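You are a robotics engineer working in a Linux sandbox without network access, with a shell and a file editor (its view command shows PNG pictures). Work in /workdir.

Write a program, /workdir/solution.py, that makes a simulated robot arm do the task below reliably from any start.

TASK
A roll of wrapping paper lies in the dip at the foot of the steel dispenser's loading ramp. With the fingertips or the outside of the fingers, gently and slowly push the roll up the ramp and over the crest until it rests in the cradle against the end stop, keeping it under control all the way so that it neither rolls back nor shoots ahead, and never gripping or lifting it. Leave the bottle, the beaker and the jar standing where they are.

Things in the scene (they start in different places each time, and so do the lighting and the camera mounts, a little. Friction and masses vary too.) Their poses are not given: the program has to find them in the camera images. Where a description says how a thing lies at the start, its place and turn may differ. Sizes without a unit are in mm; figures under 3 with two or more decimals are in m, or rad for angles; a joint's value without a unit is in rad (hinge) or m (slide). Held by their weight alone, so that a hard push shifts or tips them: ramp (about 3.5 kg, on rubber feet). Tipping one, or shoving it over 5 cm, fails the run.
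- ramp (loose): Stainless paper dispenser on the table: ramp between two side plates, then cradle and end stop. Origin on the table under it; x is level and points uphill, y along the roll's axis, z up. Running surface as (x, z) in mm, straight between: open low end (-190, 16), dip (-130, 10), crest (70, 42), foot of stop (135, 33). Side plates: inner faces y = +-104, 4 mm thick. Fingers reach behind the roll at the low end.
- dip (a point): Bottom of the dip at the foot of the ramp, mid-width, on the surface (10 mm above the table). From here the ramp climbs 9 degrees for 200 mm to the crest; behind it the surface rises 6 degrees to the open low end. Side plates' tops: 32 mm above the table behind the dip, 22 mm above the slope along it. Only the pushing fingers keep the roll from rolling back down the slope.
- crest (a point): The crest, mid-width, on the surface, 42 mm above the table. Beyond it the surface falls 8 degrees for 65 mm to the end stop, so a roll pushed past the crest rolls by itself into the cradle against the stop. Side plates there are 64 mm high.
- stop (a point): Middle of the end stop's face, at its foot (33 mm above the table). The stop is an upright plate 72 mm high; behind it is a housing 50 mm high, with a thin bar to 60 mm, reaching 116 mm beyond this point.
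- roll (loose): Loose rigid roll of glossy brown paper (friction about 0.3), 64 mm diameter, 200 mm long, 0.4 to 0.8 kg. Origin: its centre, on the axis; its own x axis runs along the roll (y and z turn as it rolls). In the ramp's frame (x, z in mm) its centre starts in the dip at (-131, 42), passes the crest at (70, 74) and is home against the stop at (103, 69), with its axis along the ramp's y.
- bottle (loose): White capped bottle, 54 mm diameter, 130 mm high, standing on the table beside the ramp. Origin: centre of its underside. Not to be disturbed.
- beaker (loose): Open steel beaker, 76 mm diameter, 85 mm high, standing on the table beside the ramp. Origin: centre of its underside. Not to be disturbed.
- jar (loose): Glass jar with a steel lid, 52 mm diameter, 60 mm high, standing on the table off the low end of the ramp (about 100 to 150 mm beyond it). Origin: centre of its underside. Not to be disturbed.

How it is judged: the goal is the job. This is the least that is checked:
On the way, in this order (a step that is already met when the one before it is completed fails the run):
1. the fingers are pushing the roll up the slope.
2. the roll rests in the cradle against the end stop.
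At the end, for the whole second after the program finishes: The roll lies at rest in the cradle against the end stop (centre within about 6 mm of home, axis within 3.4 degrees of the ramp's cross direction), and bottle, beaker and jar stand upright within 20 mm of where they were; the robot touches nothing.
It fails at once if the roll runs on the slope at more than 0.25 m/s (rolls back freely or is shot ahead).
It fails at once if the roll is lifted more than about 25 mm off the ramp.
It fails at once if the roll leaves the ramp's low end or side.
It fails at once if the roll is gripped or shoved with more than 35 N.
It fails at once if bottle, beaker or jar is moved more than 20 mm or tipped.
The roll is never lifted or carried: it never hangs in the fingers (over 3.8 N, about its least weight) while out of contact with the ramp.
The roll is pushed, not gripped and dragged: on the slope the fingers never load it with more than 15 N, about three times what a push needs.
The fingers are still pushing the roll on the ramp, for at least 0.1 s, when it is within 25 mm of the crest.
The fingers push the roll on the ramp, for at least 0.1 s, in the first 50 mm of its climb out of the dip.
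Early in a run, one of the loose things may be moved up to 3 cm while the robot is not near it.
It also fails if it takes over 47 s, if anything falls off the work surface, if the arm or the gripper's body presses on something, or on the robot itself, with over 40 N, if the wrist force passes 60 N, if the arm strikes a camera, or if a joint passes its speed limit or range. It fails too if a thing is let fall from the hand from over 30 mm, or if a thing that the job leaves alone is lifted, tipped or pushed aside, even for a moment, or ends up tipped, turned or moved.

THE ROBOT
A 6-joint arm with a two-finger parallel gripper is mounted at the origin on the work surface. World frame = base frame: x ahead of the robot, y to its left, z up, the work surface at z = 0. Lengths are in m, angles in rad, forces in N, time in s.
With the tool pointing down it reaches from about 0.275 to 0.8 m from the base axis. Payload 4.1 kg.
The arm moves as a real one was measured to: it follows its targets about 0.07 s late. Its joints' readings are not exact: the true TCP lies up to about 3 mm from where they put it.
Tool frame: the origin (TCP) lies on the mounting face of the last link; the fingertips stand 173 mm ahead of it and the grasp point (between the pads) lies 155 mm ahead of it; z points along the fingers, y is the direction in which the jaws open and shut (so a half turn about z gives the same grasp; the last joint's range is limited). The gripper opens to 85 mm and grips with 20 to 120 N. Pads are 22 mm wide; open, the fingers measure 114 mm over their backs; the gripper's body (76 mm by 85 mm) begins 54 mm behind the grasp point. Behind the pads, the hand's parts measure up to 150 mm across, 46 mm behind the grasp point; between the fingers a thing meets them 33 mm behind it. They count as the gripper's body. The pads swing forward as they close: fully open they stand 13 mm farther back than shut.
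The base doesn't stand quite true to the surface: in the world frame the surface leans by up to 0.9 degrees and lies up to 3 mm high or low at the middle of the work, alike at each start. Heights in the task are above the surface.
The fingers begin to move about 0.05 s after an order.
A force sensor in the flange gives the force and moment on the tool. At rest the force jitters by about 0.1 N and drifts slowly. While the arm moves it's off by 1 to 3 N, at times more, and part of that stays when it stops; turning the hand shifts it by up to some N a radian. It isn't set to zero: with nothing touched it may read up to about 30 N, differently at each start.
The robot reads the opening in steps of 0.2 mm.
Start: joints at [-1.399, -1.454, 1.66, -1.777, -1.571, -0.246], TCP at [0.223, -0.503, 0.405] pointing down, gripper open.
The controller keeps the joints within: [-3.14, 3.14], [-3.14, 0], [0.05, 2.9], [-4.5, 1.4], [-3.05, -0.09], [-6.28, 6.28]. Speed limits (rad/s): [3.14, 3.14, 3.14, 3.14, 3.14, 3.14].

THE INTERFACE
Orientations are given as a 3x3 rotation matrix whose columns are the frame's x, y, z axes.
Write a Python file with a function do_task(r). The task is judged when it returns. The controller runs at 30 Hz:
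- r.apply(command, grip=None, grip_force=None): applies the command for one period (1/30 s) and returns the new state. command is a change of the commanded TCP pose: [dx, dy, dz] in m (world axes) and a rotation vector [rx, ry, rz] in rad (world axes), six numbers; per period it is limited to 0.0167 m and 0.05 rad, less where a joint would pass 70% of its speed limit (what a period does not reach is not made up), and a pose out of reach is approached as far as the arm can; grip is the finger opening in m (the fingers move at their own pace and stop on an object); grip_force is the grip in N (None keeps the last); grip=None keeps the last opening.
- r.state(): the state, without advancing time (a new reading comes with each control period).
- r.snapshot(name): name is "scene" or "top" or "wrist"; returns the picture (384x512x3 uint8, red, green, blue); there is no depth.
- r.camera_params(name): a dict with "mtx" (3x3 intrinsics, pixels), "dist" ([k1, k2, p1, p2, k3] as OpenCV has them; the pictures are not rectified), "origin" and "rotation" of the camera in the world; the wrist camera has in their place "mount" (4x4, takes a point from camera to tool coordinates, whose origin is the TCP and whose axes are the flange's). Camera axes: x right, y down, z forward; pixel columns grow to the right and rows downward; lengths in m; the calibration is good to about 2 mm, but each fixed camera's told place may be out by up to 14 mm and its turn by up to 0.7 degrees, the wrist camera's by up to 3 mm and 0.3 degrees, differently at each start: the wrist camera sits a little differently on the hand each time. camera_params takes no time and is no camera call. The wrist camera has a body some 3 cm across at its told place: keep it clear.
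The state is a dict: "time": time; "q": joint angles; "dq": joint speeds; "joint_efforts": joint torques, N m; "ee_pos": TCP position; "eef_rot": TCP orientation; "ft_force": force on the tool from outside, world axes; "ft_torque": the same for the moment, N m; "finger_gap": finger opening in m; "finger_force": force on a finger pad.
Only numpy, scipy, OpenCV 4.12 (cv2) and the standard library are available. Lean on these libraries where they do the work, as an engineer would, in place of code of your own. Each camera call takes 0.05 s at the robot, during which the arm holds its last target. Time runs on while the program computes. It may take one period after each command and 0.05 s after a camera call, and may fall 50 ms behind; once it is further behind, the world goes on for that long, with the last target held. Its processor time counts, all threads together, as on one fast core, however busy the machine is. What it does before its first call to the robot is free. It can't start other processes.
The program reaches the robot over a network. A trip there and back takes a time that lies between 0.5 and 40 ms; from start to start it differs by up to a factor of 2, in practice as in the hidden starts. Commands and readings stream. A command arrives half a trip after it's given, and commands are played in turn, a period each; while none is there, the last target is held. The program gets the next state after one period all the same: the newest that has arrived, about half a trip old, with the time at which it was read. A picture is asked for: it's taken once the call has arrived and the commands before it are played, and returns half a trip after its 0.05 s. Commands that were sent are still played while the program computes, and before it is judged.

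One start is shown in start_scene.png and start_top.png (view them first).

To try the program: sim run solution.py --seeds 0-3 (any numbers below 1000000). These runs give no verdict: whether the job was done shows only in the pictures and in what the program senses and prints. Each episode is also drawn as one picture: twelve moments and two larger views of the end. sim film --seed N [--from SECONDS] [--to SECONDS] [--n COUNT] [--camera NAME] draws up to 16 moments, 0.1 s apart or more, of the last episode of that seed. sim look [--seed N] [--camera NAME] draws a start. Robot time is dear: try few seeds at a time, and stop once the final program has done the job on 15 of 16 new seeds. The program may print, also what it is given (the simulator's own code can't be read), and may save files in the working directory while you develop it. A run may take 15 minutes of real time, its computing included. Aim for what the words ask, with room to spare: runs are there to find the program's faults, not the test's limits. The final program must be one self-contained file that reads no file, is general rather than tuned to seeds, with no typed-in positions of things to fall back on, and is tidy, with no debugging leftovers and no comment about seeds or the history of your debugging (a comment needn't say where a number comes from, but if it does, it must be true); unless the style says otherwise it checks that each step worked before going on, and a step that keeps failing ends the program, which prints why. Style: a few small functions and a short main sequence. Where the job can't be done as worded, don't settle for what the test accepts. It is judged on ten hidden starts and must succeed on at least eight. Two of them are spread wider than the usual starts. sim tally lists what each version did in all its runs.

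View /workdir/start_scene.png

View /workdir/start_top.png

```bash
cd /workdir; ls -la; sim --help; nproc; python3 -c "import cv2,scipy,numpy;print(cv2.__version__,scipy.__version__,numpy.__version__)"
```

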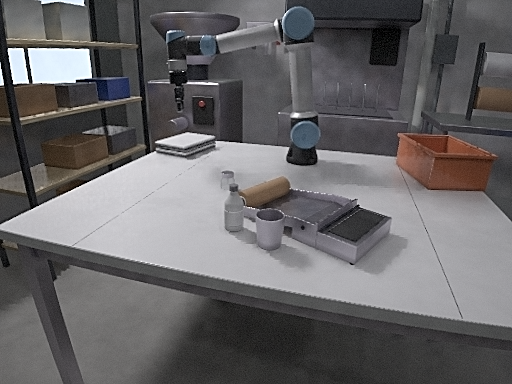

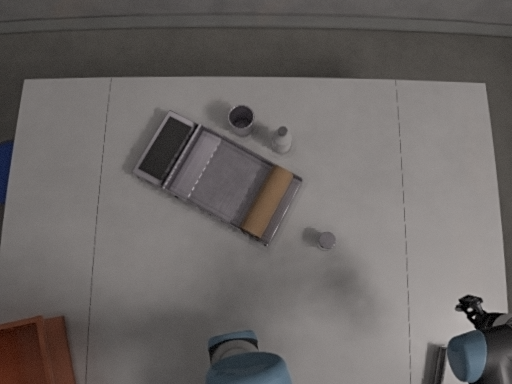

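```text
total 528
drwxr-xr-x  3 agent agent   4096 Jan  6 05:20 .
drwxr-xr-x 23 root  root    4096 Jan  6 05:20 ..
drwxr-xr-x  2 agent agent   4096 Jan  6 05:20 pics
-rw-r--r--  1 agent agent 298036 Jan  1  1970 start_scene.png
-rw-r--r--  1 agent agent 228714 Jan  1  1970 start_top.png
usage: sim [-h] {run,look,film,tally} ...

positional arguments:
  {run,look,film,tally}

options:
  -h, --help            show this help message and exit
4
4.12.0 1.16.1 2.3.5
```

```bash
cd /workdir; sim run --help; sim look --help; sim film --help; for s in 1 2 3 4 5 6 7 8; do sim look --seed $s --camera top; done; sim look --seed 1 --camera wrist; ls pics
```

```text
usage: sim run [-h] [--seeds SEEDS] [--film] program

positional arguments:
  program

options:
  -h, --help     show this help message and exit
  --seeds SEEDS
  --film
usage: sim look [-h] [--seed SEED] [--camera CAMERA]

options:
  -h, --help       show this help message and exit
  --seed SEED
  --camera CAMERA
usage: sim film [-h] [--seed SEED] [--from START] [--to STOP] [--n N]
                [--camera CAMERA]

options:
  -h, --help       show this help message and exit
  --seed SEED
  --from START
  --to STOP
  --n N
  --camera CAMERA
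picture: /workdir/pics/look_1.png
picture: /workdir/pics/look_2.png
picture: /workdir/pics/look_3.png
picture: /workdir/pics/look_4.png
picture: /workdir/pics/look_5.png
picture: /workdir/pics/look_6.png
picture: /workdir/pics/look_7.png
picture: /workdir/pics/look_8.png
picture: /workdir/pics/look_9.png
look_1.png
look_2.png
look_3.png
look_4.png
look_5.png
look_6.png
look_7.png
look_8.png
look_9.png
```

```bash
cd /workdir; python3 -c "
import cv2,numpy as np
ims=[cv2.imread(f'pics/look_{i}.png') for i in range(1,10)]
print([i.shape for i in ims])
ims=[cv2.resize(i,(512,384)) for i in ims]
cv2.imwrite('m.png',np.vstack([np.hstack(ims[i:i+3]) for i in (0,3,6)]))"
```

View /workdir/m.png

```text
[(384, 512, 3), (384, 512, 3), (384, 512, 3), (384, 512, 3), (384, 512, 3), (384, 512, 3), (384, 512, 3), (384, 512, 3), (384, 512, 3)]
```

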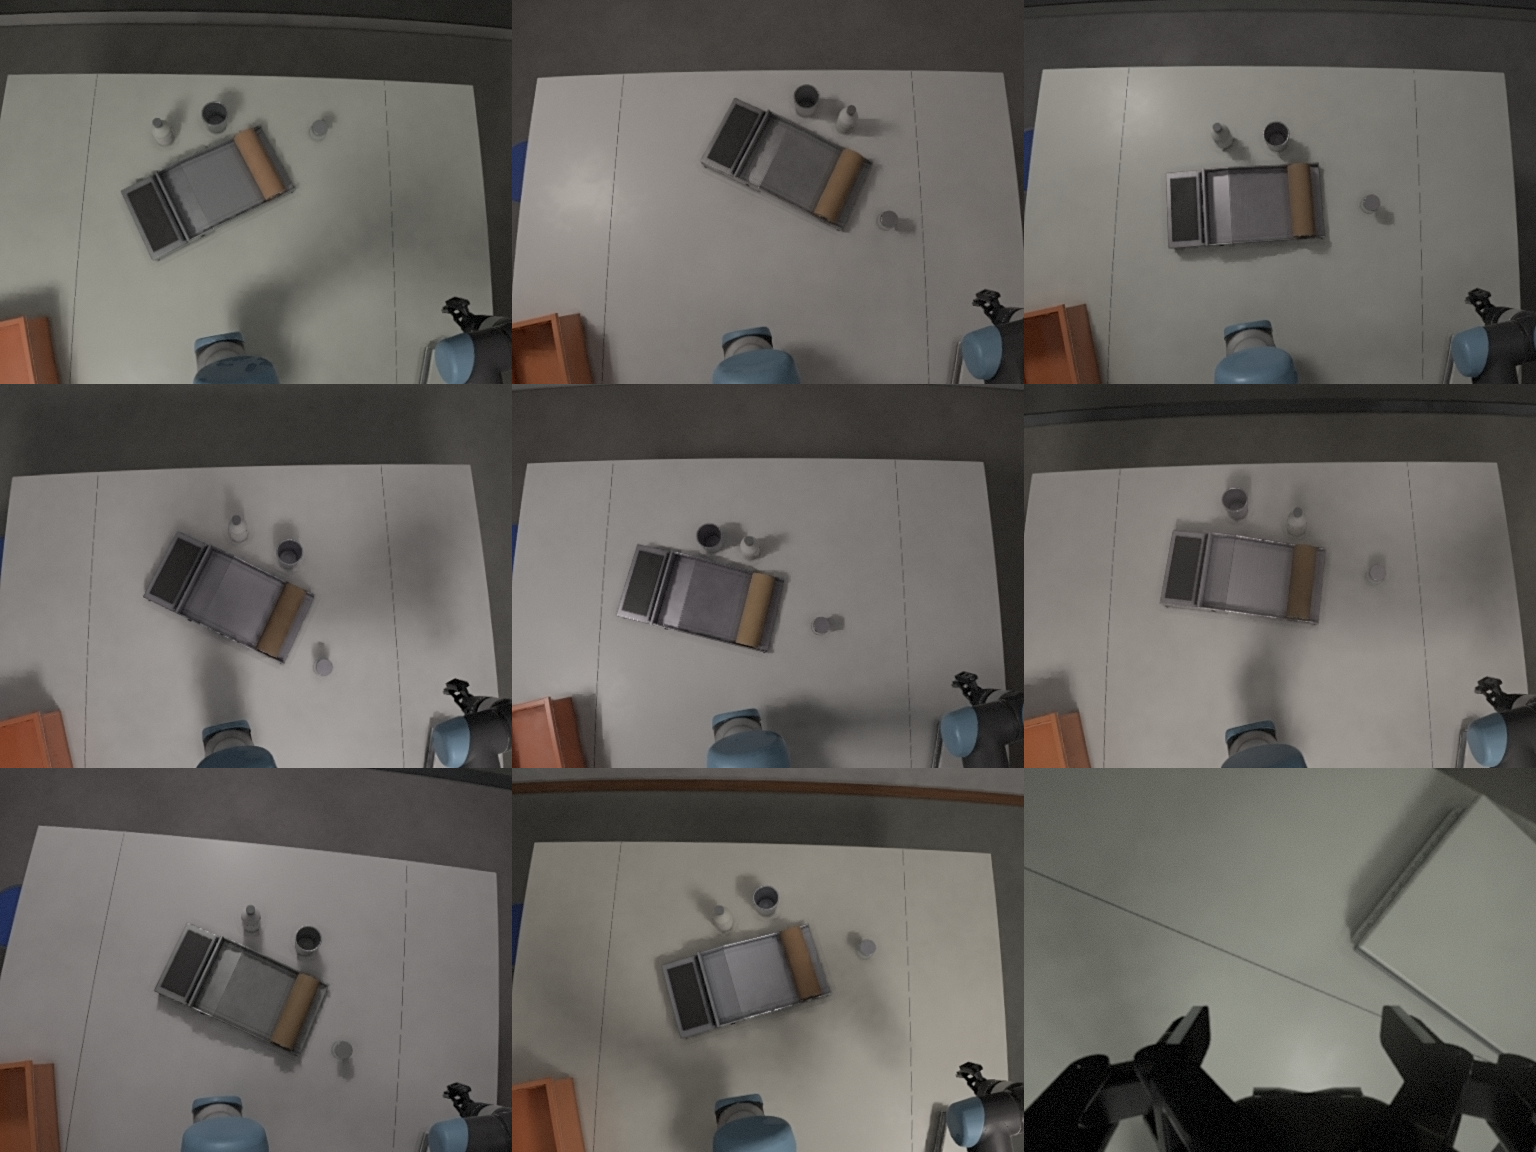

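```bash
cd /workdir; mkdir -p d; cat > probe.py <<'E'
import numpy as np, pickle
def do_task(r):
    np.set_printoptions(precision=4,suppress=True)
    P={n:r.camera_params(n) for n in ("top","scene","wrist")}
    print(P); print(r.state())
    pickle.dump((P,{n:r.snapshot(n) for n in P},r.state()),open('/workdir/d/probe.pkl','wb'))
E
sim run probe.py --seeds 1; ls d
```

```text
seed 1: ran (1.56 s)
  peaks (forces smoothed over 0.04 s; joint_speed as a share of its limit): {'wrist_N': 0.02, 'joint_speed': 0.0}
  printed:
    {'top': {'mtx': array([[415.643,   0.   , 262.46 ],
           [  0.   , 415.643, 193.696],
           [  0.   ,   0.   ,   1.   ]]), 'dist': array([-0.1108,  0.    ,  0.    ,  0.    ,  0.    ]), 'origin': array([ 0.3224, -0.024 ,  1.1699]), 'rotation': array([[ 0.0142, -0.979 ,  0.2032],
           [-0.9994, -0.0201, -0.0271],
           [ 0.0306, -0.2027, -0.9788]])}, 'scene': {'mtx': array([[327.2634,   0.    , 257.2462],
           [  0.    , 327.2634, 184.6942],
           [  0.    ,   0.    ,   1.    ]]), 'dist': array([-0.0908,  0.    ,  0.    ,  0.    ,  0.    ]), 'origin': array([1.504 , 0.1912, 0.4609]), 'rotation': array([[-0.2553,  0.3978, -0.8813],
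           [ 0.9665,  0.0799, -0.2439],
           [-0.0266, -0.914 , -0.4048]])}, 'wrist': {'mtx': array([[282.96  ,   0.    , 255.8485],
           [  0.    , 282.96  , 192.4501],
           [  0.    ,   0.    ,   1.    ]]), 'dist': array([-0.0035,  0.    ,  0.    ,  0.    ,  0.    ]), 'mount': array([[ 0.0006, -0.9661, -0.2582,  0.0651],
           [ 1.    ,  0.0006,  0.0002, -0.0085],
           [-0.0001, -0.2582,  0.9661,  0.0316],
           [ 0.    ,  0.    ,  0.    ,  1.    ]])}}
    {'time': 0.0, 'q': array([-1.3991, -1.4535,  1.66  , -1.7773, -1.5708, -0.2461]), 'dq': array([-0.0008, -0.0001, -0.0012,  0.0004,  0.0006,  0.001 ]), 'joint_efforts': array([ -0.0099, -28.2584, -22.5891,  -2.5086,  -0.0033,   0.0162]), 'ee_pos': array([ 0.2232, -0.5027,  0.4047]), 'eef_rot': array([[ 0.4057, -0.914 , -0.    ],
           [-0.914 , -0.4057, -0.    ],
           [ 0.    ,  0.    , -1.    ]]), 'ft_force': array([ 1.4301, -9.2411, -4.1757]), 'ft_torque': array([0.0276, 0.0055, 0.0069]), 'finger_force': 0.0, 'finger_gap': 0.085383}
1 run
probe.pkl
```

```bash
cd /workdir; cat > solution.py <<'E'
"""Push the paper roll up the dispenser's ramp and over the crest into its cradle.

The open hand stands square to the slope behind the roll and pushes it with the
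sides of both fingertips, whose two contacts keep the roll straight.
"""
import cv2
import numpy as np
from scipy.optimize import least_squares
from scipy.spatial.transform import Rotation

RATE = 30.0
RADIUS, LENGTH = 0.032, 0.200

# Points in the ramp's frame (x uphill, y along the roll, z up).
DIP = np.array([-0.131, 0.0, 0.042])      # roll's centre at the start
CREST = np.array([0.070, 0.0, 0.074])     # roll's centre on the crest
HOME = np.array([0.103, 0.0, 0.069])      # roll's centre against the stop
MAT = np.array([0.200, 0.0, 0.050])       # dark top of the housing
SLOPE = np.radians(9.0)

# The hand in the ramp's frame: square to the slope, wrist camera on the uphill side.
HAND = Rotation.from_euler("y", -SLOPE).as_matrix() @ np.diag([1.0, -1.0, -1.0])
TIP = np.array([0.011, 0.0, 0.160])       # leading edge of the open fingertips, tool frame
CONTACT = np.array([-0.031, 0.0, -0.011])  # that edge from the centre of a roll it pushes
UPHILL, UP = np.array([1.0, 0.0, 0.0]), np.array([0.0, 0.0, 1.0])

FORCE_LIMIT = 12.0


class StepFailed(Exception):
    """A step did not work and the job cannot safely go on."""


class Ramp:
    """The ramp's frame, given by the roll's pose (x, y, z, uphill yaw) in the dip."""

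    def __init__(self, roll):
        self.yaw = roll[3]
        self.rot = Rotation.from_euler("z", self.yaw).as_matrix()
        self.origin = roll[:3] - self.rot @ DIP

    def world(self, points):
        return self.origin + points @ self.rot.T

    def local(self, points):
        return (points - self.origin) @ self.rot


class View:
    """A picture and the camera that took it."""

    def __init__(self, r, name):
        cam = r.camera_params(name)
        self.image = r.snapshot(name)
        self.mtx, self.dist = cam["mtx"], cam["dist"]
        if name == "wrist":
            state, mount = r.state(), cam["mount"]
            self.rot = state["eef_rot"] @ mount[:3, :3]
            self.origin = state["ee_pos"] + state["eef_rot"] @ mount[:3, 3]
        else:
            self.rot, self.origin = cam["rotation"], cam["origin"]

    def project(self, points):
        local = (points - self.origin) @ self.rot
        return cv2.projectPoints(local, np.zeros(3), np.zeros(3), self.mtx, self.dist)[0][:, 0]

    def on_plane(self, pixels, z):
        flat = cv2.undistortPoints(pixels[:, None].astype(float), self.mtx, self.dist)[:, 0]
        rays = np.c_[flat, np.ones(len(flat))] @ self.rot.T
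        return self.origin + rays * ((z - self.origin[2]) / rays[:, 2:])


def brown_outlines(image):
    """Outlines of the patches that have the paper's colour."""
    hsv = cv2.cvtColor(cv2.GaussianBlur(image, (3, 3), 0), cv2.COLOR_RGB2HSV)
    mask = cv2.inRange(hsv, (7, 65, 30), (27, 255, 255))
    mask = cv2.morphologyEx(mask, cv2.MORPH_OPEN, np.ones((3, 3), np.uint8))
    outlines = cv2.findContours(mask, cv2.RETR_EXTERNAL, cv2.CHAIN_APPROX_NONE)[0]
    return [c[:, 0] for c in outlines if cv2.contourArea(c) > 400]


def find_ramp(r):
    view = View(r, "top")
    grey = cv2.blur(cv2.cvtColor(view.image, cv2.COLOR_RGB2GRAY), (9, 9))
    found = []
    for outline in brown_outlines(view.image):
        flat = view.on_plane(outline, DIP[2])[:, :2]
        centre, size, angle = cv2.minAreaRect(flat.astype(np.float32))
        if abs(max(size) - LENGTH) > 0.035 or abs(min(size) - 2 * RADIUS) > 0.025:
            continue
        across = np.radians(angle + (90 if size[0] > size[1] else 0))
        for yaw in (across, across + np.pi):
            ramp = Ramp(np.array([*centre, DIP[2], yaw]))
            px = view.project(ramp.world(np.array([MAT, (DIP + CREST) / 2])))
            mat, slope = [float(cv2.getRectSubPix(grey, (1, 1), tuple(p))[0, 0]) for p in px]
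            found.append((mat / max(slope, 1.0), ramp))
    print([f[0] for f in found])
    return min(found, key=lambda f: f[0])[1]


def fit_roll(view, guess):
    outlines = brown_outlines(view.image)
    pixels = max(outlines, key=len)
    pixels = pixels[::max(1, len(pixels) // 120)].astype(float)
    turn = np.linspace(0, 2 * np.pi, 32, endpoint=False)
    rims = np.array([[RADIUS * np.cos(a), y, RADIUS * np.sin(a)] for a in turn for y in (-LENGTH / 2, LENGTH / 2)])

    def misfit(pose):
        shape = view.project(pose[:3] + Rotation.from_euler("z", pose[3]).apply(rims))
        hull = cv2.convexHull(shape.astype(np.float32))
        return [cv2.pointPolygonTest(hull, tuple(p), True) - 0.5 for p in pixels]

    start = np.r_[view.on_plane(pixels, guess[2]).mean(axis=0), guess[3]]
    fit = least_squares(lambda d: misfit(start + d - 1), np.ones(4), diff_step=2e-4, loss="soft_l1", max_nfev=25)
    pose = start + fit.x - 1
    print("fit", np.round(pose, 4), np.median(np.abs(fit.fun)), fit.nfev)
    return pose


def wait(r, seconds):
    for _ in range(round(seconds * RATE)):
        r.apply(np.zeros(6))


def move(r, ramp, tip, speed, guard=None):
    state = r.state()
    rot = ramp.rot @ HAND
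    shift = ramp.world(tip) - rot @ TIP - state["ee_pos"]
    turn = Rotation.from_matrix(rot @ state["eef_rot"].T).as_rotvec()
    cruise = max(np.linalg.norm(shift) / speed, np.linalg.norm(turn) / 1.0)
    pace = np.convolve(np.ones(int(cruise * RATE) + 1), np.hanning(17))
    for share in pace / pace.sum():
        state = r.apply(share * np.r_[shift, turn])
        if guard is not None and np.linalg.norm(state["ft_force"] - guard) > FORCE_LIMIT:
            raise StepFailed("force")
    wait(r, 0.25)


def do_task(r):
    ramp = find_ramp(r)
    print("top", ramp.world(DIP), ramp.yaw)
    entry = DIP + CONTACT - 0.012 * UPHILL
    for height in (0.21, 0.14, 0.075):
        move(r, ramp, entry + height * UP, 0.25)
        ramp = Ramp(fit_roll(View(r, "wrist"), np.r_[ramp.world(DIP), ramp.yaw]))
    move(r, ramp, entry + 0.06 * UP, 0.05)
    zero = r.state()["ft_force"]
    move(r, ramp, entry, 0.04, zero)
    View(r, "wrist")
    move(r, ramp, DIP + CONTACT, 0.015, zero)
    for share in (0.2, 0.9):
        c = DIP + share * (CREST - DIP)
        move(r, ramp, c + CONTACT, 0.025, zero)
        print(ramp.local(fit_roll(View(r, "wrist"), np.r_[ramp.world(c), ramp.yaw])[:3]), c)
    end = CREST + CONTACT + 0.013 * UPHILL
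    move(r, ramp, end, 0.012, zero)
    wait(r, 1.0)
    View(r, "wrist")
    move(r, ramp, end + 0.09 * UP - 0.01 * UPHILL, 0.08, zero)
    print(ramp.local(fit_roll(View(r, "wrist"), np.r_[ramp.world(HOME), ramp.yaw])[:3]))
E
cat > mkdbg.sh <<'E'
cat solution.py > dbg.py
cat >> dbg.py <<'F'

_do=do_task
class _R:
    def __init__(s,r): s.r=r; s.log=[]; s.pics=[]
    def apply(s,*a,**k):
        st=s.r.apply(*a,**k); s.log.append(st); return st
    def state(s): return s.r.state()
    def camera_params(s,n): return s.r.camera_params(n)
    def snapshot(s,n):
        im=s.r.snapshot(n); s.pics.append((n,im,s.r.camera_params(n),s.r.state())); return im
def do_task(r):
    import pickle
    w=_R(r)
    try: _do(w)
    finally:
        tag='%05d'%(abs(r.camera_params('top')['origin'][0]*1e8)%1e5)
        print('tag',tag,'t',r.state()['time'])
        pickle.dump((w.log,w.pics),open(f'/workdir/d/run_{tag}.pkl','wb'))
F
E
sh mkdbg.sh; cat > t1.py <<'E'
import pickle,cv2,numpy as np,solution as S
P,I,st=pickle.load(open('d/probe.pkl','rb'))
class R:
    def camera_params(s,n): return P[n]
    def snapshot(s,n): return s.im
r=R()
for f in [f'pics/look_{i}.png' for i in range(1,9)]+['start_top.png']:
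    r.im=cv2.imread(f)[...,::-1].copy()
    a=S.find_ramp(r); print(f,a.world(S.DIP).round(3),np.degrees(a.yaw)%360)
E
python3 t1.py
```

```text
[0.4479166666666667, 0.9615384615384616]
pics/look_1.png [ 0.645 -0.043  0.042] 118.12841987609863
[0.5205479452054794, 0.9911504424778761]
pics/look_2.png [ 0.587 -0.236  0.042] 64.11314392089844
[0.5925925925925926, 0.9576271186440678]
pics/look_3.png [ 0.541 -0.096  0.042] 94.80612850189209
[0.4157303370786517, 1.056338028169014]
pics/look_4.png [ 0.443 -0.107  0.042] 65.62879943847656
[0.6538461538461539, 0.9534883720930233]
pics/look_5.png [ 0.467 -0.006  0.042] 78.3064956665039
[0.5051546391752577, 1.0089285714285714]
pics/look_6.png [ 0.551 -0.096  0.042] 83.86737823486328
[0.5357142857142857, 0.9917355371900827]
pics/look_7.png [ 0.422 -0.147  0.042] 67.64430236816406
[0.3557692307692308, 1.1512605042016806]
pics/look_8.png [ 0.557 -0.124  0.042] 108.07616996765137
[0.45652173913043476, 1.0833333333333333]
start_top.png [ 0.537 -0.066  0.042] 63.76348876953125
```

```bash
cd /workdir; sim run dbg.py --seeds 1; ls pics d
```

```text
seed 1: ran (28.76 s, 0.05 s of it while the program computed)
  peaks (forces smoothed over 0.04 s; joint_speed as a share of its limit): {'wrist_N': 2.32, 'joint_speed': 0.43}
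  printed:
    [0.4583333333333333, 0.9615384615384616]
    top [ 0.64466476 -0.04328856  0.042     ] 2.0502892265788755
    fit [ 0.6555 -0.0627  0.0416  2.0657] 0.37778134948379416 13
    fit [ 0.6552 -0.0632  0.0434  2.0657] 0.26373086551547653 13
    fit [ 0.6549 -0.0632  0.044   2.0661] 0.16827263793929925 12
    fit [ 0.6408 -0.028   0.0493  2.0656] 0.7370334621377987 20
    [-0.09333062 -0.00423346  0.0473762 ] [-0.0908  0.      0.0484]
    fit [0.5724 0.0956 0.0698 2.0643] 0.6539873626192374 18
    [ 0.04790625 -0.00283104  0.06788101] [0.0499 0.     0.0708]
    fit [0.544  0.1445 0.0677 2.0688] 0.22914625525272825 15
    [ 0.10443788 -0.00110627  0.06572192]
    tag 38724 t 27.3917
seed 1 drawn, picture: /workdir/pics/film_2_1.png
1 run
d:
probe.pkl
run_38724.pkl

pics:
film_2_1.png
look_1.png
look_2.png
look_3.png
look_4.png
look_5.png
look_6.png
look_7.png
look_8.png
look_9.png
```

View /workdir/pics/film_2_1.png

```bash
cd /workdir; cat > show.py <<'E'
import pickle,sys,cv2,numpy as np,solution as S
log,pics=pickle.load(open(f'd/run_{sys.argv[1]}.pkl','rb'))
ims=[]
for n,im,c,st in pics:
    o=im.copy()
    for c in S.brown_outlines(im): o[c[:,1],c[:,0]]=(0,255,0)
    cv2.putText(o,'%.1f'%st['time'],(5,20),0,.6,(255,255,0),1)
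    ims.append(o[...,::-1])
g=np.full((384,512,3),255,np.uint8)
t=np.array([s['time'] for s in log]);F=np.array([s['ft_force'] for s in log]);F=F-F[np.searchsorted(t,pics[3][3]['time'])]
for k,col in enumerate([(0,0,255),(0,160,0),(255,0,0)]):
    cv2.polylines(g,[np.c_[t*14,192-F[:,k]*20].astype(np.int32)],False,col)
for v in (-5,0,5): cv2.line(g,(0,192-v*20),(511,192-v*20),(150,150,150))
ims.append(g)
while len(ims)%3: ims.append(g*0)
cv2.imwrite('m.png',np.vstack([np.hstack(ims[i:i+3]) for i in range(0,len(ims),3)]))
E
python3 show.py 38724
```

View /workdir/m.png

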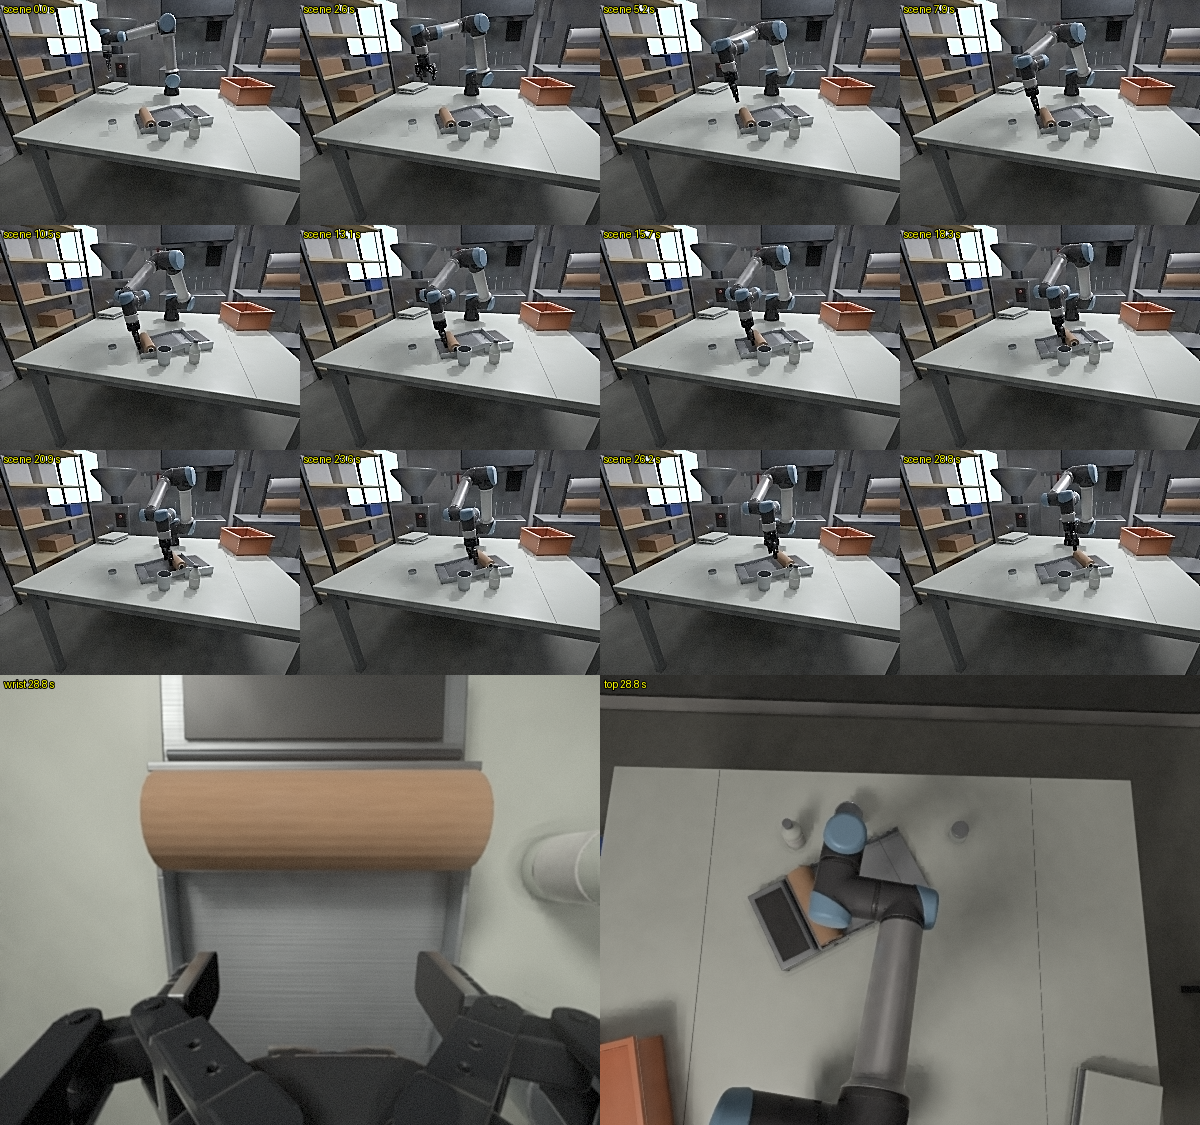

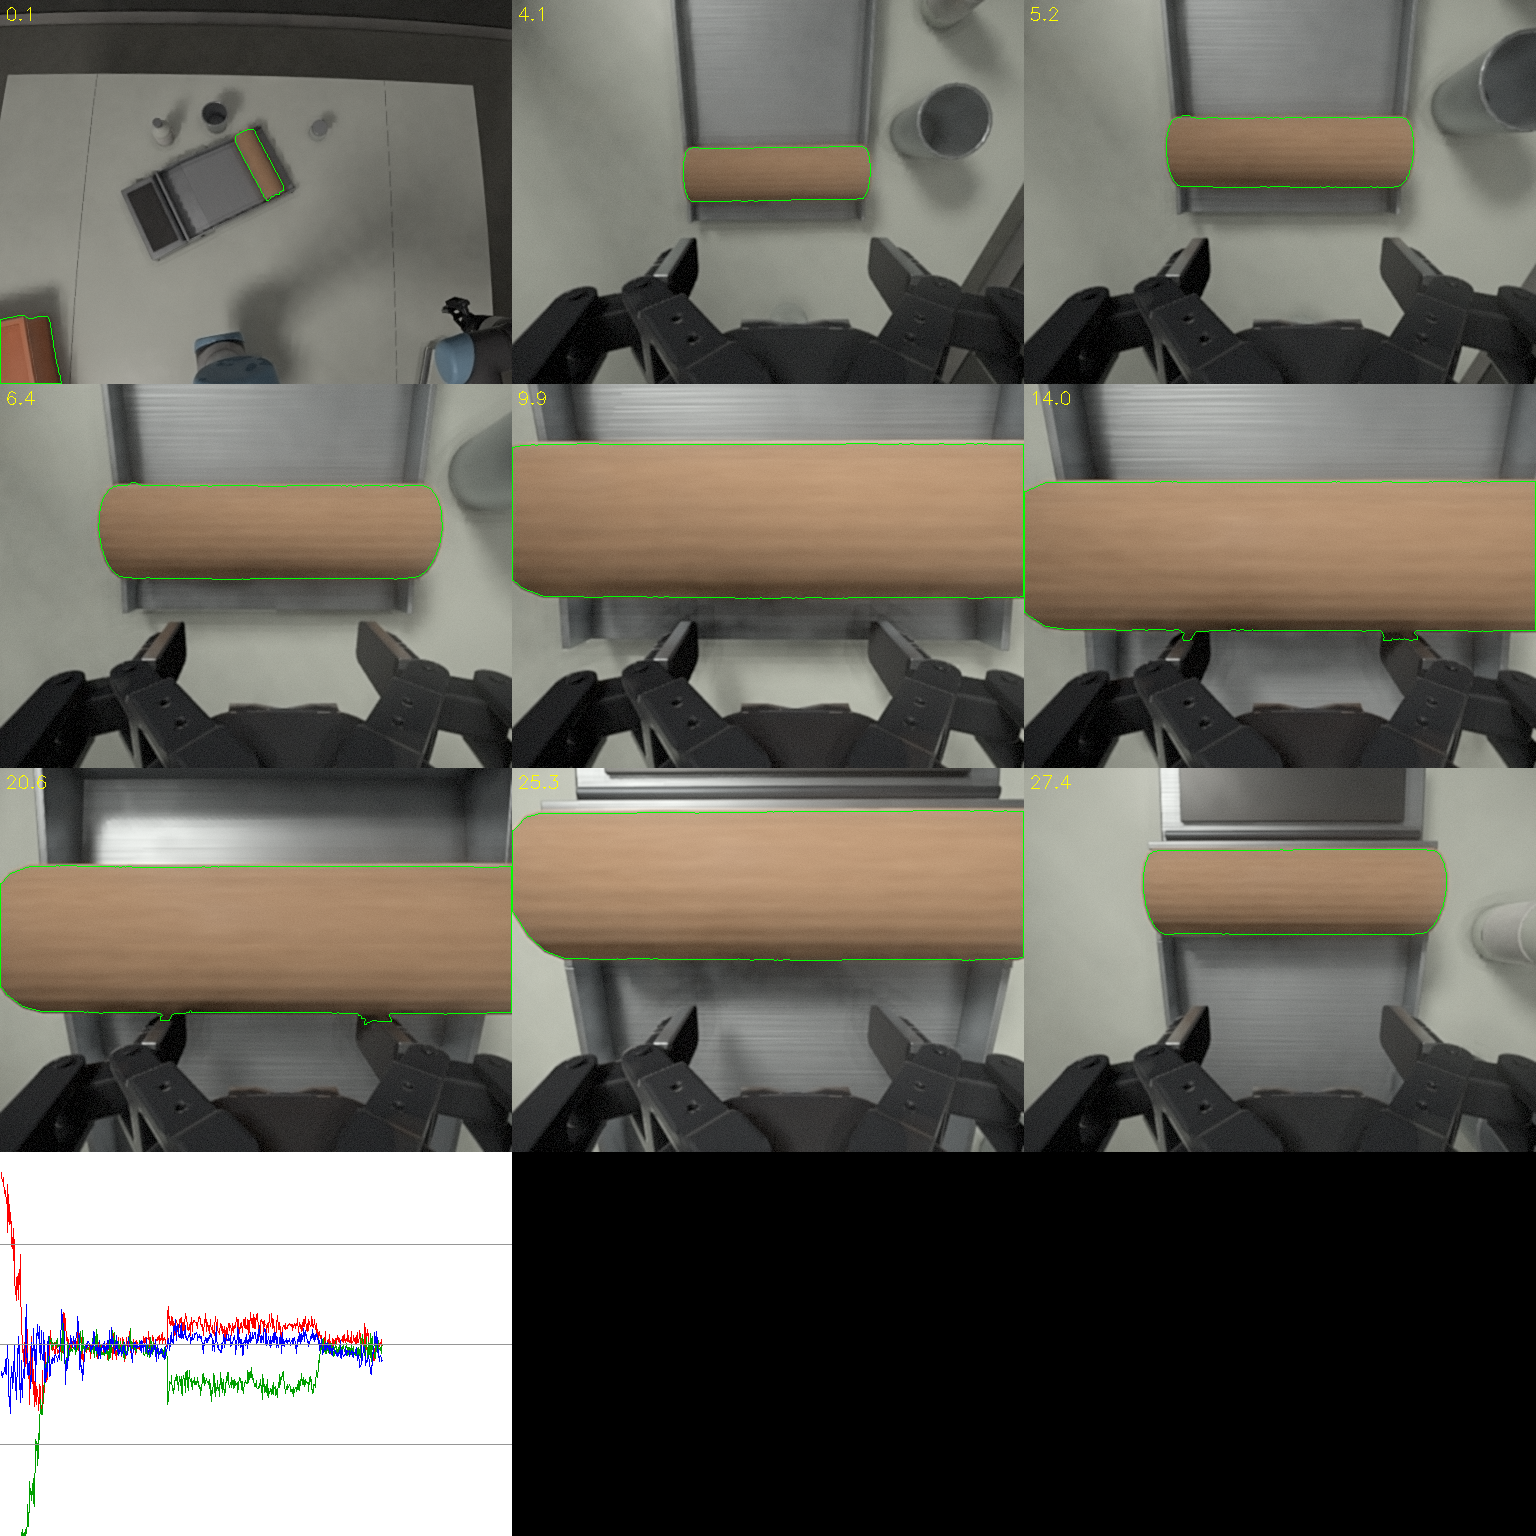

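```bash
cd /workdir; cat > solution.py <<'E'
"""Push the paper roll up the dispenser's ramp and over the crest into its cradle.

The top camera finds the roll and the uphill direction; the wrist camera measures
the roll closely and checks each step. The open hand stands square to the slope
and pushes with the sides of both fingertips, whose two contacts keep the roll straight.
"""
import cv2
import numpy as np
from scipy.optimize import approx_fprime, least_squares
from scipy.spatial.transform import Rotation

RATE = 30
TRIES = 4
RADIUS, LENGTH = 0.032, 0.200
RIMS = np.array([[RADIUS * np.cos(a), y, RADIUS * np.sin(a)]
                 for a in np.linspace(0, 2 * np.pi, 32, endpoint=False)
                 for y in (-LENGTH / 2, LENGTH / 2)])

# The ramp's frame: x uphill, y along the roll, z up.
UPHILL, UP = np.array([1.0, 0.0, 0.0]), np.array([0.0, 0.0, 1.0])
DIP = np.array([-0.131, 0.0, 0.042])       # roll's centre at the start
CREST = np.array([0.070, 0.0, 0.074])      # roll's centre on the crest
HOME = np.array([0.103, 0.0, 0.069])       # roll's centre against the stop
HOUSING = np.array([0.200, 0.0, 0.050])    # dark top of the housing behind the stop
SLOPE = np.radians(9.0)

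# The hand in the ramp's frame: square to the slope, its camera on the uphill side.
HAND = Rotation.from_euler("y", -SLOPE).as_matrix() @ np.diag([1.0, -1.0, -1.0])
TIP = np.array([0.011, 0.0, 0.160])        # leading edge of the open fingertips, tool frame
CONTACT = np.array([-0.031, 0.0, -0.011])  # that edge, from the centre of a roll it pushes
ENTRY = DIP + CONTACT - 0.012 * UPHILL     # that edge, just clear behind the roll in the dip

FORCE_LIMIT = 10.0


class StepFailed(Exception):
    """A step did not work, so the job cannot go on."""


class Ramp:
    """The ramp's frame, from the world position of the roll in the dip and the uphill heading."""

    def __init__(self, roll, yaw):
        self.rot = Rotation.from_euler("z", yaw).as_matrix()
        self.origin = roll - self.rot @ DIP
        self.yaw = yaw

    def world(self, points):
        return self.origin + points @ self.rot.T


class View:
    """A picture, taken with the arm at rest, and the geometry of its camera."""

    def __init__(self, r, name):
        cam = r.camera_params(name)
        self.image = r.snapshot(name)
        self.mtx, self.dist = cam["mtx"], cam["dist"]
        if name == "wrist":
            state, mount = r.state(), cam["mount"]
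            self.rot = state["eef_rot"] @ mount[:3, :3]
            self.origin = state["ee_pos"] + state["eef_rot"] @ mount[:3, 3]
        else:
            self.rot, self.origin = cam["rotation"], cam["origin"]

    def project(self, points):
        local = (points - self.origin) @ self.rot
        return cv2.projectPoints(local, np.zeros(3), np.zeros(3), self.mtx, self.dist)[0][:, 0]

    def on_plane(self, pixels, z):
        flat = cv2.undistortPoints(pixels[:, None], self.mtx, self.dist)[:, 0]
        rays = np.c_[flat, np.ones(len(flat))] @ self.rot.T
        return self.origin + rays * (z - self.origin[2]) / rays[:, 2:]


def brown_outlines(image):
    """Outline pixels of each patch of the paper's colour, without those on the picture's border."""
    hsv = cv2.cvtColor(cv2.GaussianBlur(image, (3, 3), 0), cv2.COLOR_RGB2HSV)
    mask = cv2.inRange(hsv, (7, 65, 30), (27, 255, 255))
    mask = cv2.morphologyEx(mask, cv2.MORPH_OPEN, np.ones((3, 3), np.uint8))
    contours = cv2.findContours(mask, cv2.RETR_EXTERNAL, cv2.CHAIN_APPROX_NONE)[0]
    patches = [c[:, 0].astype(float) for c in contours if cv2.contourArea(c) > 400]
    corner = np.array(mask.shape[::-1]) - 1
    outlines = [p[((p > 0) & (p < corner)).all(axis=1)] for p in patches]
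    return [p for p in outlines if len(p) > 80]


def ramp_candidates(view):
    """Yield (housing's brightness over the slope's, ramp) for both sides of each roll-sized patch."""
    grey = cv2.cvtColor(view.image, cv2.COLOR_RGB2GRAY)
    for outline in brown_outlines(view.image):
        flat = view.on_plane(outline, DIP[2])[:, :2]
        centre, size, angle = cv2.minAreaRect(flat.astype(np.float32))
        if abs(max(size) - LENGTH) > 0.04 or abs(min(size) - 2 * RADIUS) > 0.03:
            continue
        across = np.radians(angle + (90 if size[0] > size[1] else 0))
        for yaw in (across, across + np.pi):
            ramp = Ramp(np.array([*centre, DIP[2]]), yaw)
            spots = view.project(ramp.world(np.array([HOUSING, (DIP + CREST) / 2])))
            housing, slope = (np.median(cv2.getRectSubPix(grey, (15, 15), tuple(p))) for p in spots)
            yield housing / max(slope, 1.0), ramp


def fit_roll(view, ramp, expected):
    """Fit the roll's silhouette near `expected`: (x, y, z, skew) in the ramp's frame, or None."""
    outlines = [p for p in brown_outlines(view.image) if np.linalg.norm(
        view.on_plane(p, ramp.world(expected)[2]).mean(axis=0) - ramp.world(expected)) < 0.1]
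    if not outlines:
        return None
    pixels = max(outlines, key=len)
    pixels = pixels[::max(1, len(pixels) // 120)]
    start = np.r_[expected, 0.0]

    def misfit(pose):
        rims = ramp.world(pose[:3] + Rotation.from_euler("z", pose[3]).apply(RIMS))
        hull = cv2.convexHull(view.project(rims).astype(np.float32))
        gaps = [cv2.pointPolygonTest(hull, tuple(p), True) - 0.5 for p in pixels]
        return np.r_[gaps, 20 * (pose - start)]  # weak prior, for when the ends are out of view

    fit = least_squares(misfit, start, lambda pose: approx_fprime(pose, misfit, 2e-4),
                        loss="soft_l1", max_nfev=30)
    return fit.x if np.median(np.abs(fit.fun)) < 1.5 else None


def wait(r, seconds):
    for _ in range(round(seconds * RATE)):
        r.apply(np.zeros(6))


def measure_roll(r, ramp, expected):
    """The roll's pose in the ramp's frame, once two wrist pictures in a row show it at rest."""
    last = None
    for _ in range(3 * TRIES):
        pose = fit_roll(View(r, "wrist"), ramp, expected)
        if pose is not None and last is not None and abs(pose[0] - last[0]) < 0.001:
            return (pose + last) / 2
        last = pose
        wait(r, 0.15)
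    raise StepFailed("the wrist camera does not see the roll at rest")


def move(r, ramp, tip, speed, free_force=None):
    """Bring the fingertips' edge smoothly to `tip` (ramp frame), watching the force if given its zero."""
    rot = ramp.rot @ HAND
    goal = ramp.world(tip) - rot @ TIP
    for _ in range(TRIES):
        state = r.state()
        shift = goal - state["ee_pos"]
        turn = Rotation.from_matrix(rot @ state["eef_rot"].T).as_rotvec()
        if np.linalg.norm(shift) < 0.002 and np.linalg.norm(turn) < 0.005:
            return
        seconds = max(np.linalg.norm(shift) / speed, np.linalg.norm(turn))  # turns at 1 rad/s
        pace = np.convolve(np.ones(int(seconds * RATE) + 1), np.hanning(17))
        for share in pace / pace.sum():
            force = r.apply(share * np.r_[shift, turn])["ft_force"]
            if free_force is not None and np.linalg.norm(force - free_force) > FORCE_LIMIT:
                r.apply(np.r_[-0.002 * shift / np.linalg.norm(shift), np.zeros(3)])
                raise StepFailed(f"the fingers met more than {FORCE_LIMIT:.0f} N")
        wait(r, 0.25)
    raise StepFailed("the arm does not reach its goal")


def find_ramp(r):
    """The ramp's rough pose from the top camera: uphill is the side with the dark housing."""
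    for _ in range(TRIES):
        candidates = [c for c in ramp_candidates(View(r, "top")) if c[0] < 0.85]
        if candidates:
            return min(candidates, key=lambda c: c[0])[1]
        wait(r, 0.5)
    raise StepFailed("the top camera does not see the roll on its ramp")


def line_up(r, ramp):
    """Hover behind the roll and refine the ramp's pose until a further look agrees with it."""
    for height in [0.20] + [0.075] * TRIES:
        move(r, ramp, ENTRY + height * UP, 0.25)
        pose = measure_roll(r, ramp, DIP)
        ramp = Ramp(ramp.world(pose[:3]), ramp.yaw + pose[3])
        if height < 0.1 and np.linalg.norm(pose[:3] - DIP) < 0.004 and abs(pose[3]) < 0.01:
            return ramp
    raise StepFailed("the roll's measured place does not settle")


def push_up_slope(r, ramp, free_force):
    """Lower the fingers behind the roll and push it to just short of the crest."""
    move(r, ramp, ENTRY, 0.04, free_force)
    move(r, ramp, DIP + CONTACT + 0.004 * UPHILL, 0.012, free_force)
    for share in (0.25, 0.92):
        centre = DIP + share * (CREST - DIP)
        move(r, ramp, centre + CONTACT, 0.025, free_force)
        pose = measure_roll(r, ramp, centre)
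        if abs(pose[0] - centre[0]) > 0.012 or abs(pose[3]) > np.radians(4):
            raise StepFailed("the roll is not lying square against the fingers")


def push_over_crest(r, ramp, free_force):
    """Ease the roll over the crest and return the fingertips' place once it has left them."""
    for beyond in (0.013, 0.018, 0.023):
        tip = CREST + CONTACT + beyond * UPHILL
        move(r, ramp, tip, 0.010, free_force)
        wait(r, 0.7)
        if measure_roll(r, ramp, HOME)[0] > CREST[0] + beyond + 0.008:
            return tip
    raise StepFailed("the roll does not run on into the cradle")


def confirm_home(r, ramp):
    pose = measure_roll(r, ramp, HOME)
    offset, skew = 1000 * (pose[0] - HOME[0]), np.degrees(pose[3])
    report = f"the roll rests {offset:+.1f} mm from home, turned {skew:+.1f} degrees"
    if abs(offset) > 6 or abs(skew) > 3:
        raise StepFailed(report)
    print("Done:", report)


def do_task(r):
    try:
        ramp = line_up(r, find_ramp(r))
        free_force = r.state()["ft_force"]
        push_up_slope(r, ramp, free_force)
        tip = push_over_crest(r, ramp, free_force)
        move(r, ramp, tip + 0.09 * UP - 0.01 * UPHILL, 0.08, free_force)
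        confirm_home(r, ramp)
    except StepFailed as reason:
        print("Stopped:", reason)
E
cat > t2.py <<'E'
import pickle,sys,time,numpy as np,solution as S
np.set_printoptions(precision=4,suppress=True)
log,pics=pickle.load(open(f'd/run_38724.pkl','rb'))
class R:
    def __init__(s,p): s.p=p
    def camera_params(s,n): return s.p[2]
    def snapshot(s,n): return s.p[1]
    def state(s): return s.p[3]
ramp=S.find_ramp(R(pics[0]))
for d in ([0,0,0,0],[.03,0,0,0],[-.04,0,0,0],[0,.045,0,.1],[.035,-.035,0.0,-.1],[.06,0,0,0],[-.06,0,0,0]):
    rr=S.Ramp(ramp.world(S.DIP+d[:3]),ramp.yaw+d[3]);t=time.time()
    p=S.fit_roll(S.View(R(pics[1]),'wrist'),rr,S.DIP); print(d,None if p is None else (rr.world(p[:3]),rr.yaw+p[3]),time.time()-t)
ramp=S.Ramp(np.array([0.6549,-0.0632,0.044]),2.0661)
for i,e in ((3,S.DIP),(4,S.DIP),(5,S.DIP+.2*(S.CREST-S.DIP)),(6,S.DIP+.9*(S.CREST-S.DIP)),(7,S.HOME),(8,S.HOME)):
    print(S.fit_roll(S.View(R(pics[i]),'wrist'),ramp,e),e)
E
python3 t2.py; python3 t1.py
```

```text
[0, 0, 0, 0] (array([ 0.6555, -0.0627,  0.0416]), np.float64(2.0656931301781456)) 0.03309297561645508
[0.03, 0, 0, 0] (array([ 0.6555, -0.0627,  0.0416]), np.float64(2.0656973207546825)) 0.03651118278503418
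[-0.04, 0, 0, 0] (array([ 0.6555, -0.0627,  0.0416]), np.float64(2.0656971276058735)) 0.029213905334472656
[0, 0.045, 0, 0.1] (array([ 0.6555, -0.0627,  0.0416]), np.float64(2.0657951871589746)) 0.041429758071899414
[0.035, -0.035, 0.0, -0.1] (array([ 0.6555, -0.0627,  0.0416]), np.float64(2.0656436888543497)) 0.039369821548461914
[0.06, 0, 0, 0] (array([ 0.6555, -0.0627,  0.0416]), np.float64(2.065699061824908)) 0.03215837478637695
[-0.06, 0, 0, 0] (array([ 0.6555, -0.0627,  0.0416]), np.float64(2.065700652940197)) 0.024042367935180664
[-0.131  -0.0001  0.042  -0.    ] [-0.131  0.     0.042]
[-0.1307  0.0011  0.0412  0.0002] [-0.131  0.     0.042]
[-0.0933 -0.0002  0.0475 -0.0003] [-0.0908  0.      0.0484]
[ 0.0479 -0.0004  0.068  -0.0014] [0.0499 0.     0.0708]
[ 0.1043 -0.0008  0.0664  0.0038] [0.103 0.    0.069]
[ 0.1045 -0.0012  0.0657  0.0027] [0.103 0.    0.069]
pics/look_1.png [ 0.645 -0.043  0.042] 118.12841987609863
pics/look_2.png [ 0.587 -0.236  0.042] 64.11314392089844
pics/look_3.png [ 0.541 -0.096  0.042] 94.80612850189209
pics/look_4.png [ 0.443 -0.107  0.042] 65.62879943847656
pics/look_5.png [ 0.467 -0.006  0.042] 78.3064956665039
pics/look_6.png [ 0.551 -0.096  0.042] 83.86737823486328
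pics/look_7.png [ 0.422 -0.147  0.042] 67.64430236816406
pics/look_8.png [ 0.557 -0.124  0.042] 108.07616996765137
start_top.png [ 0.537 -0.066  0.042] 63.76348876953125
```

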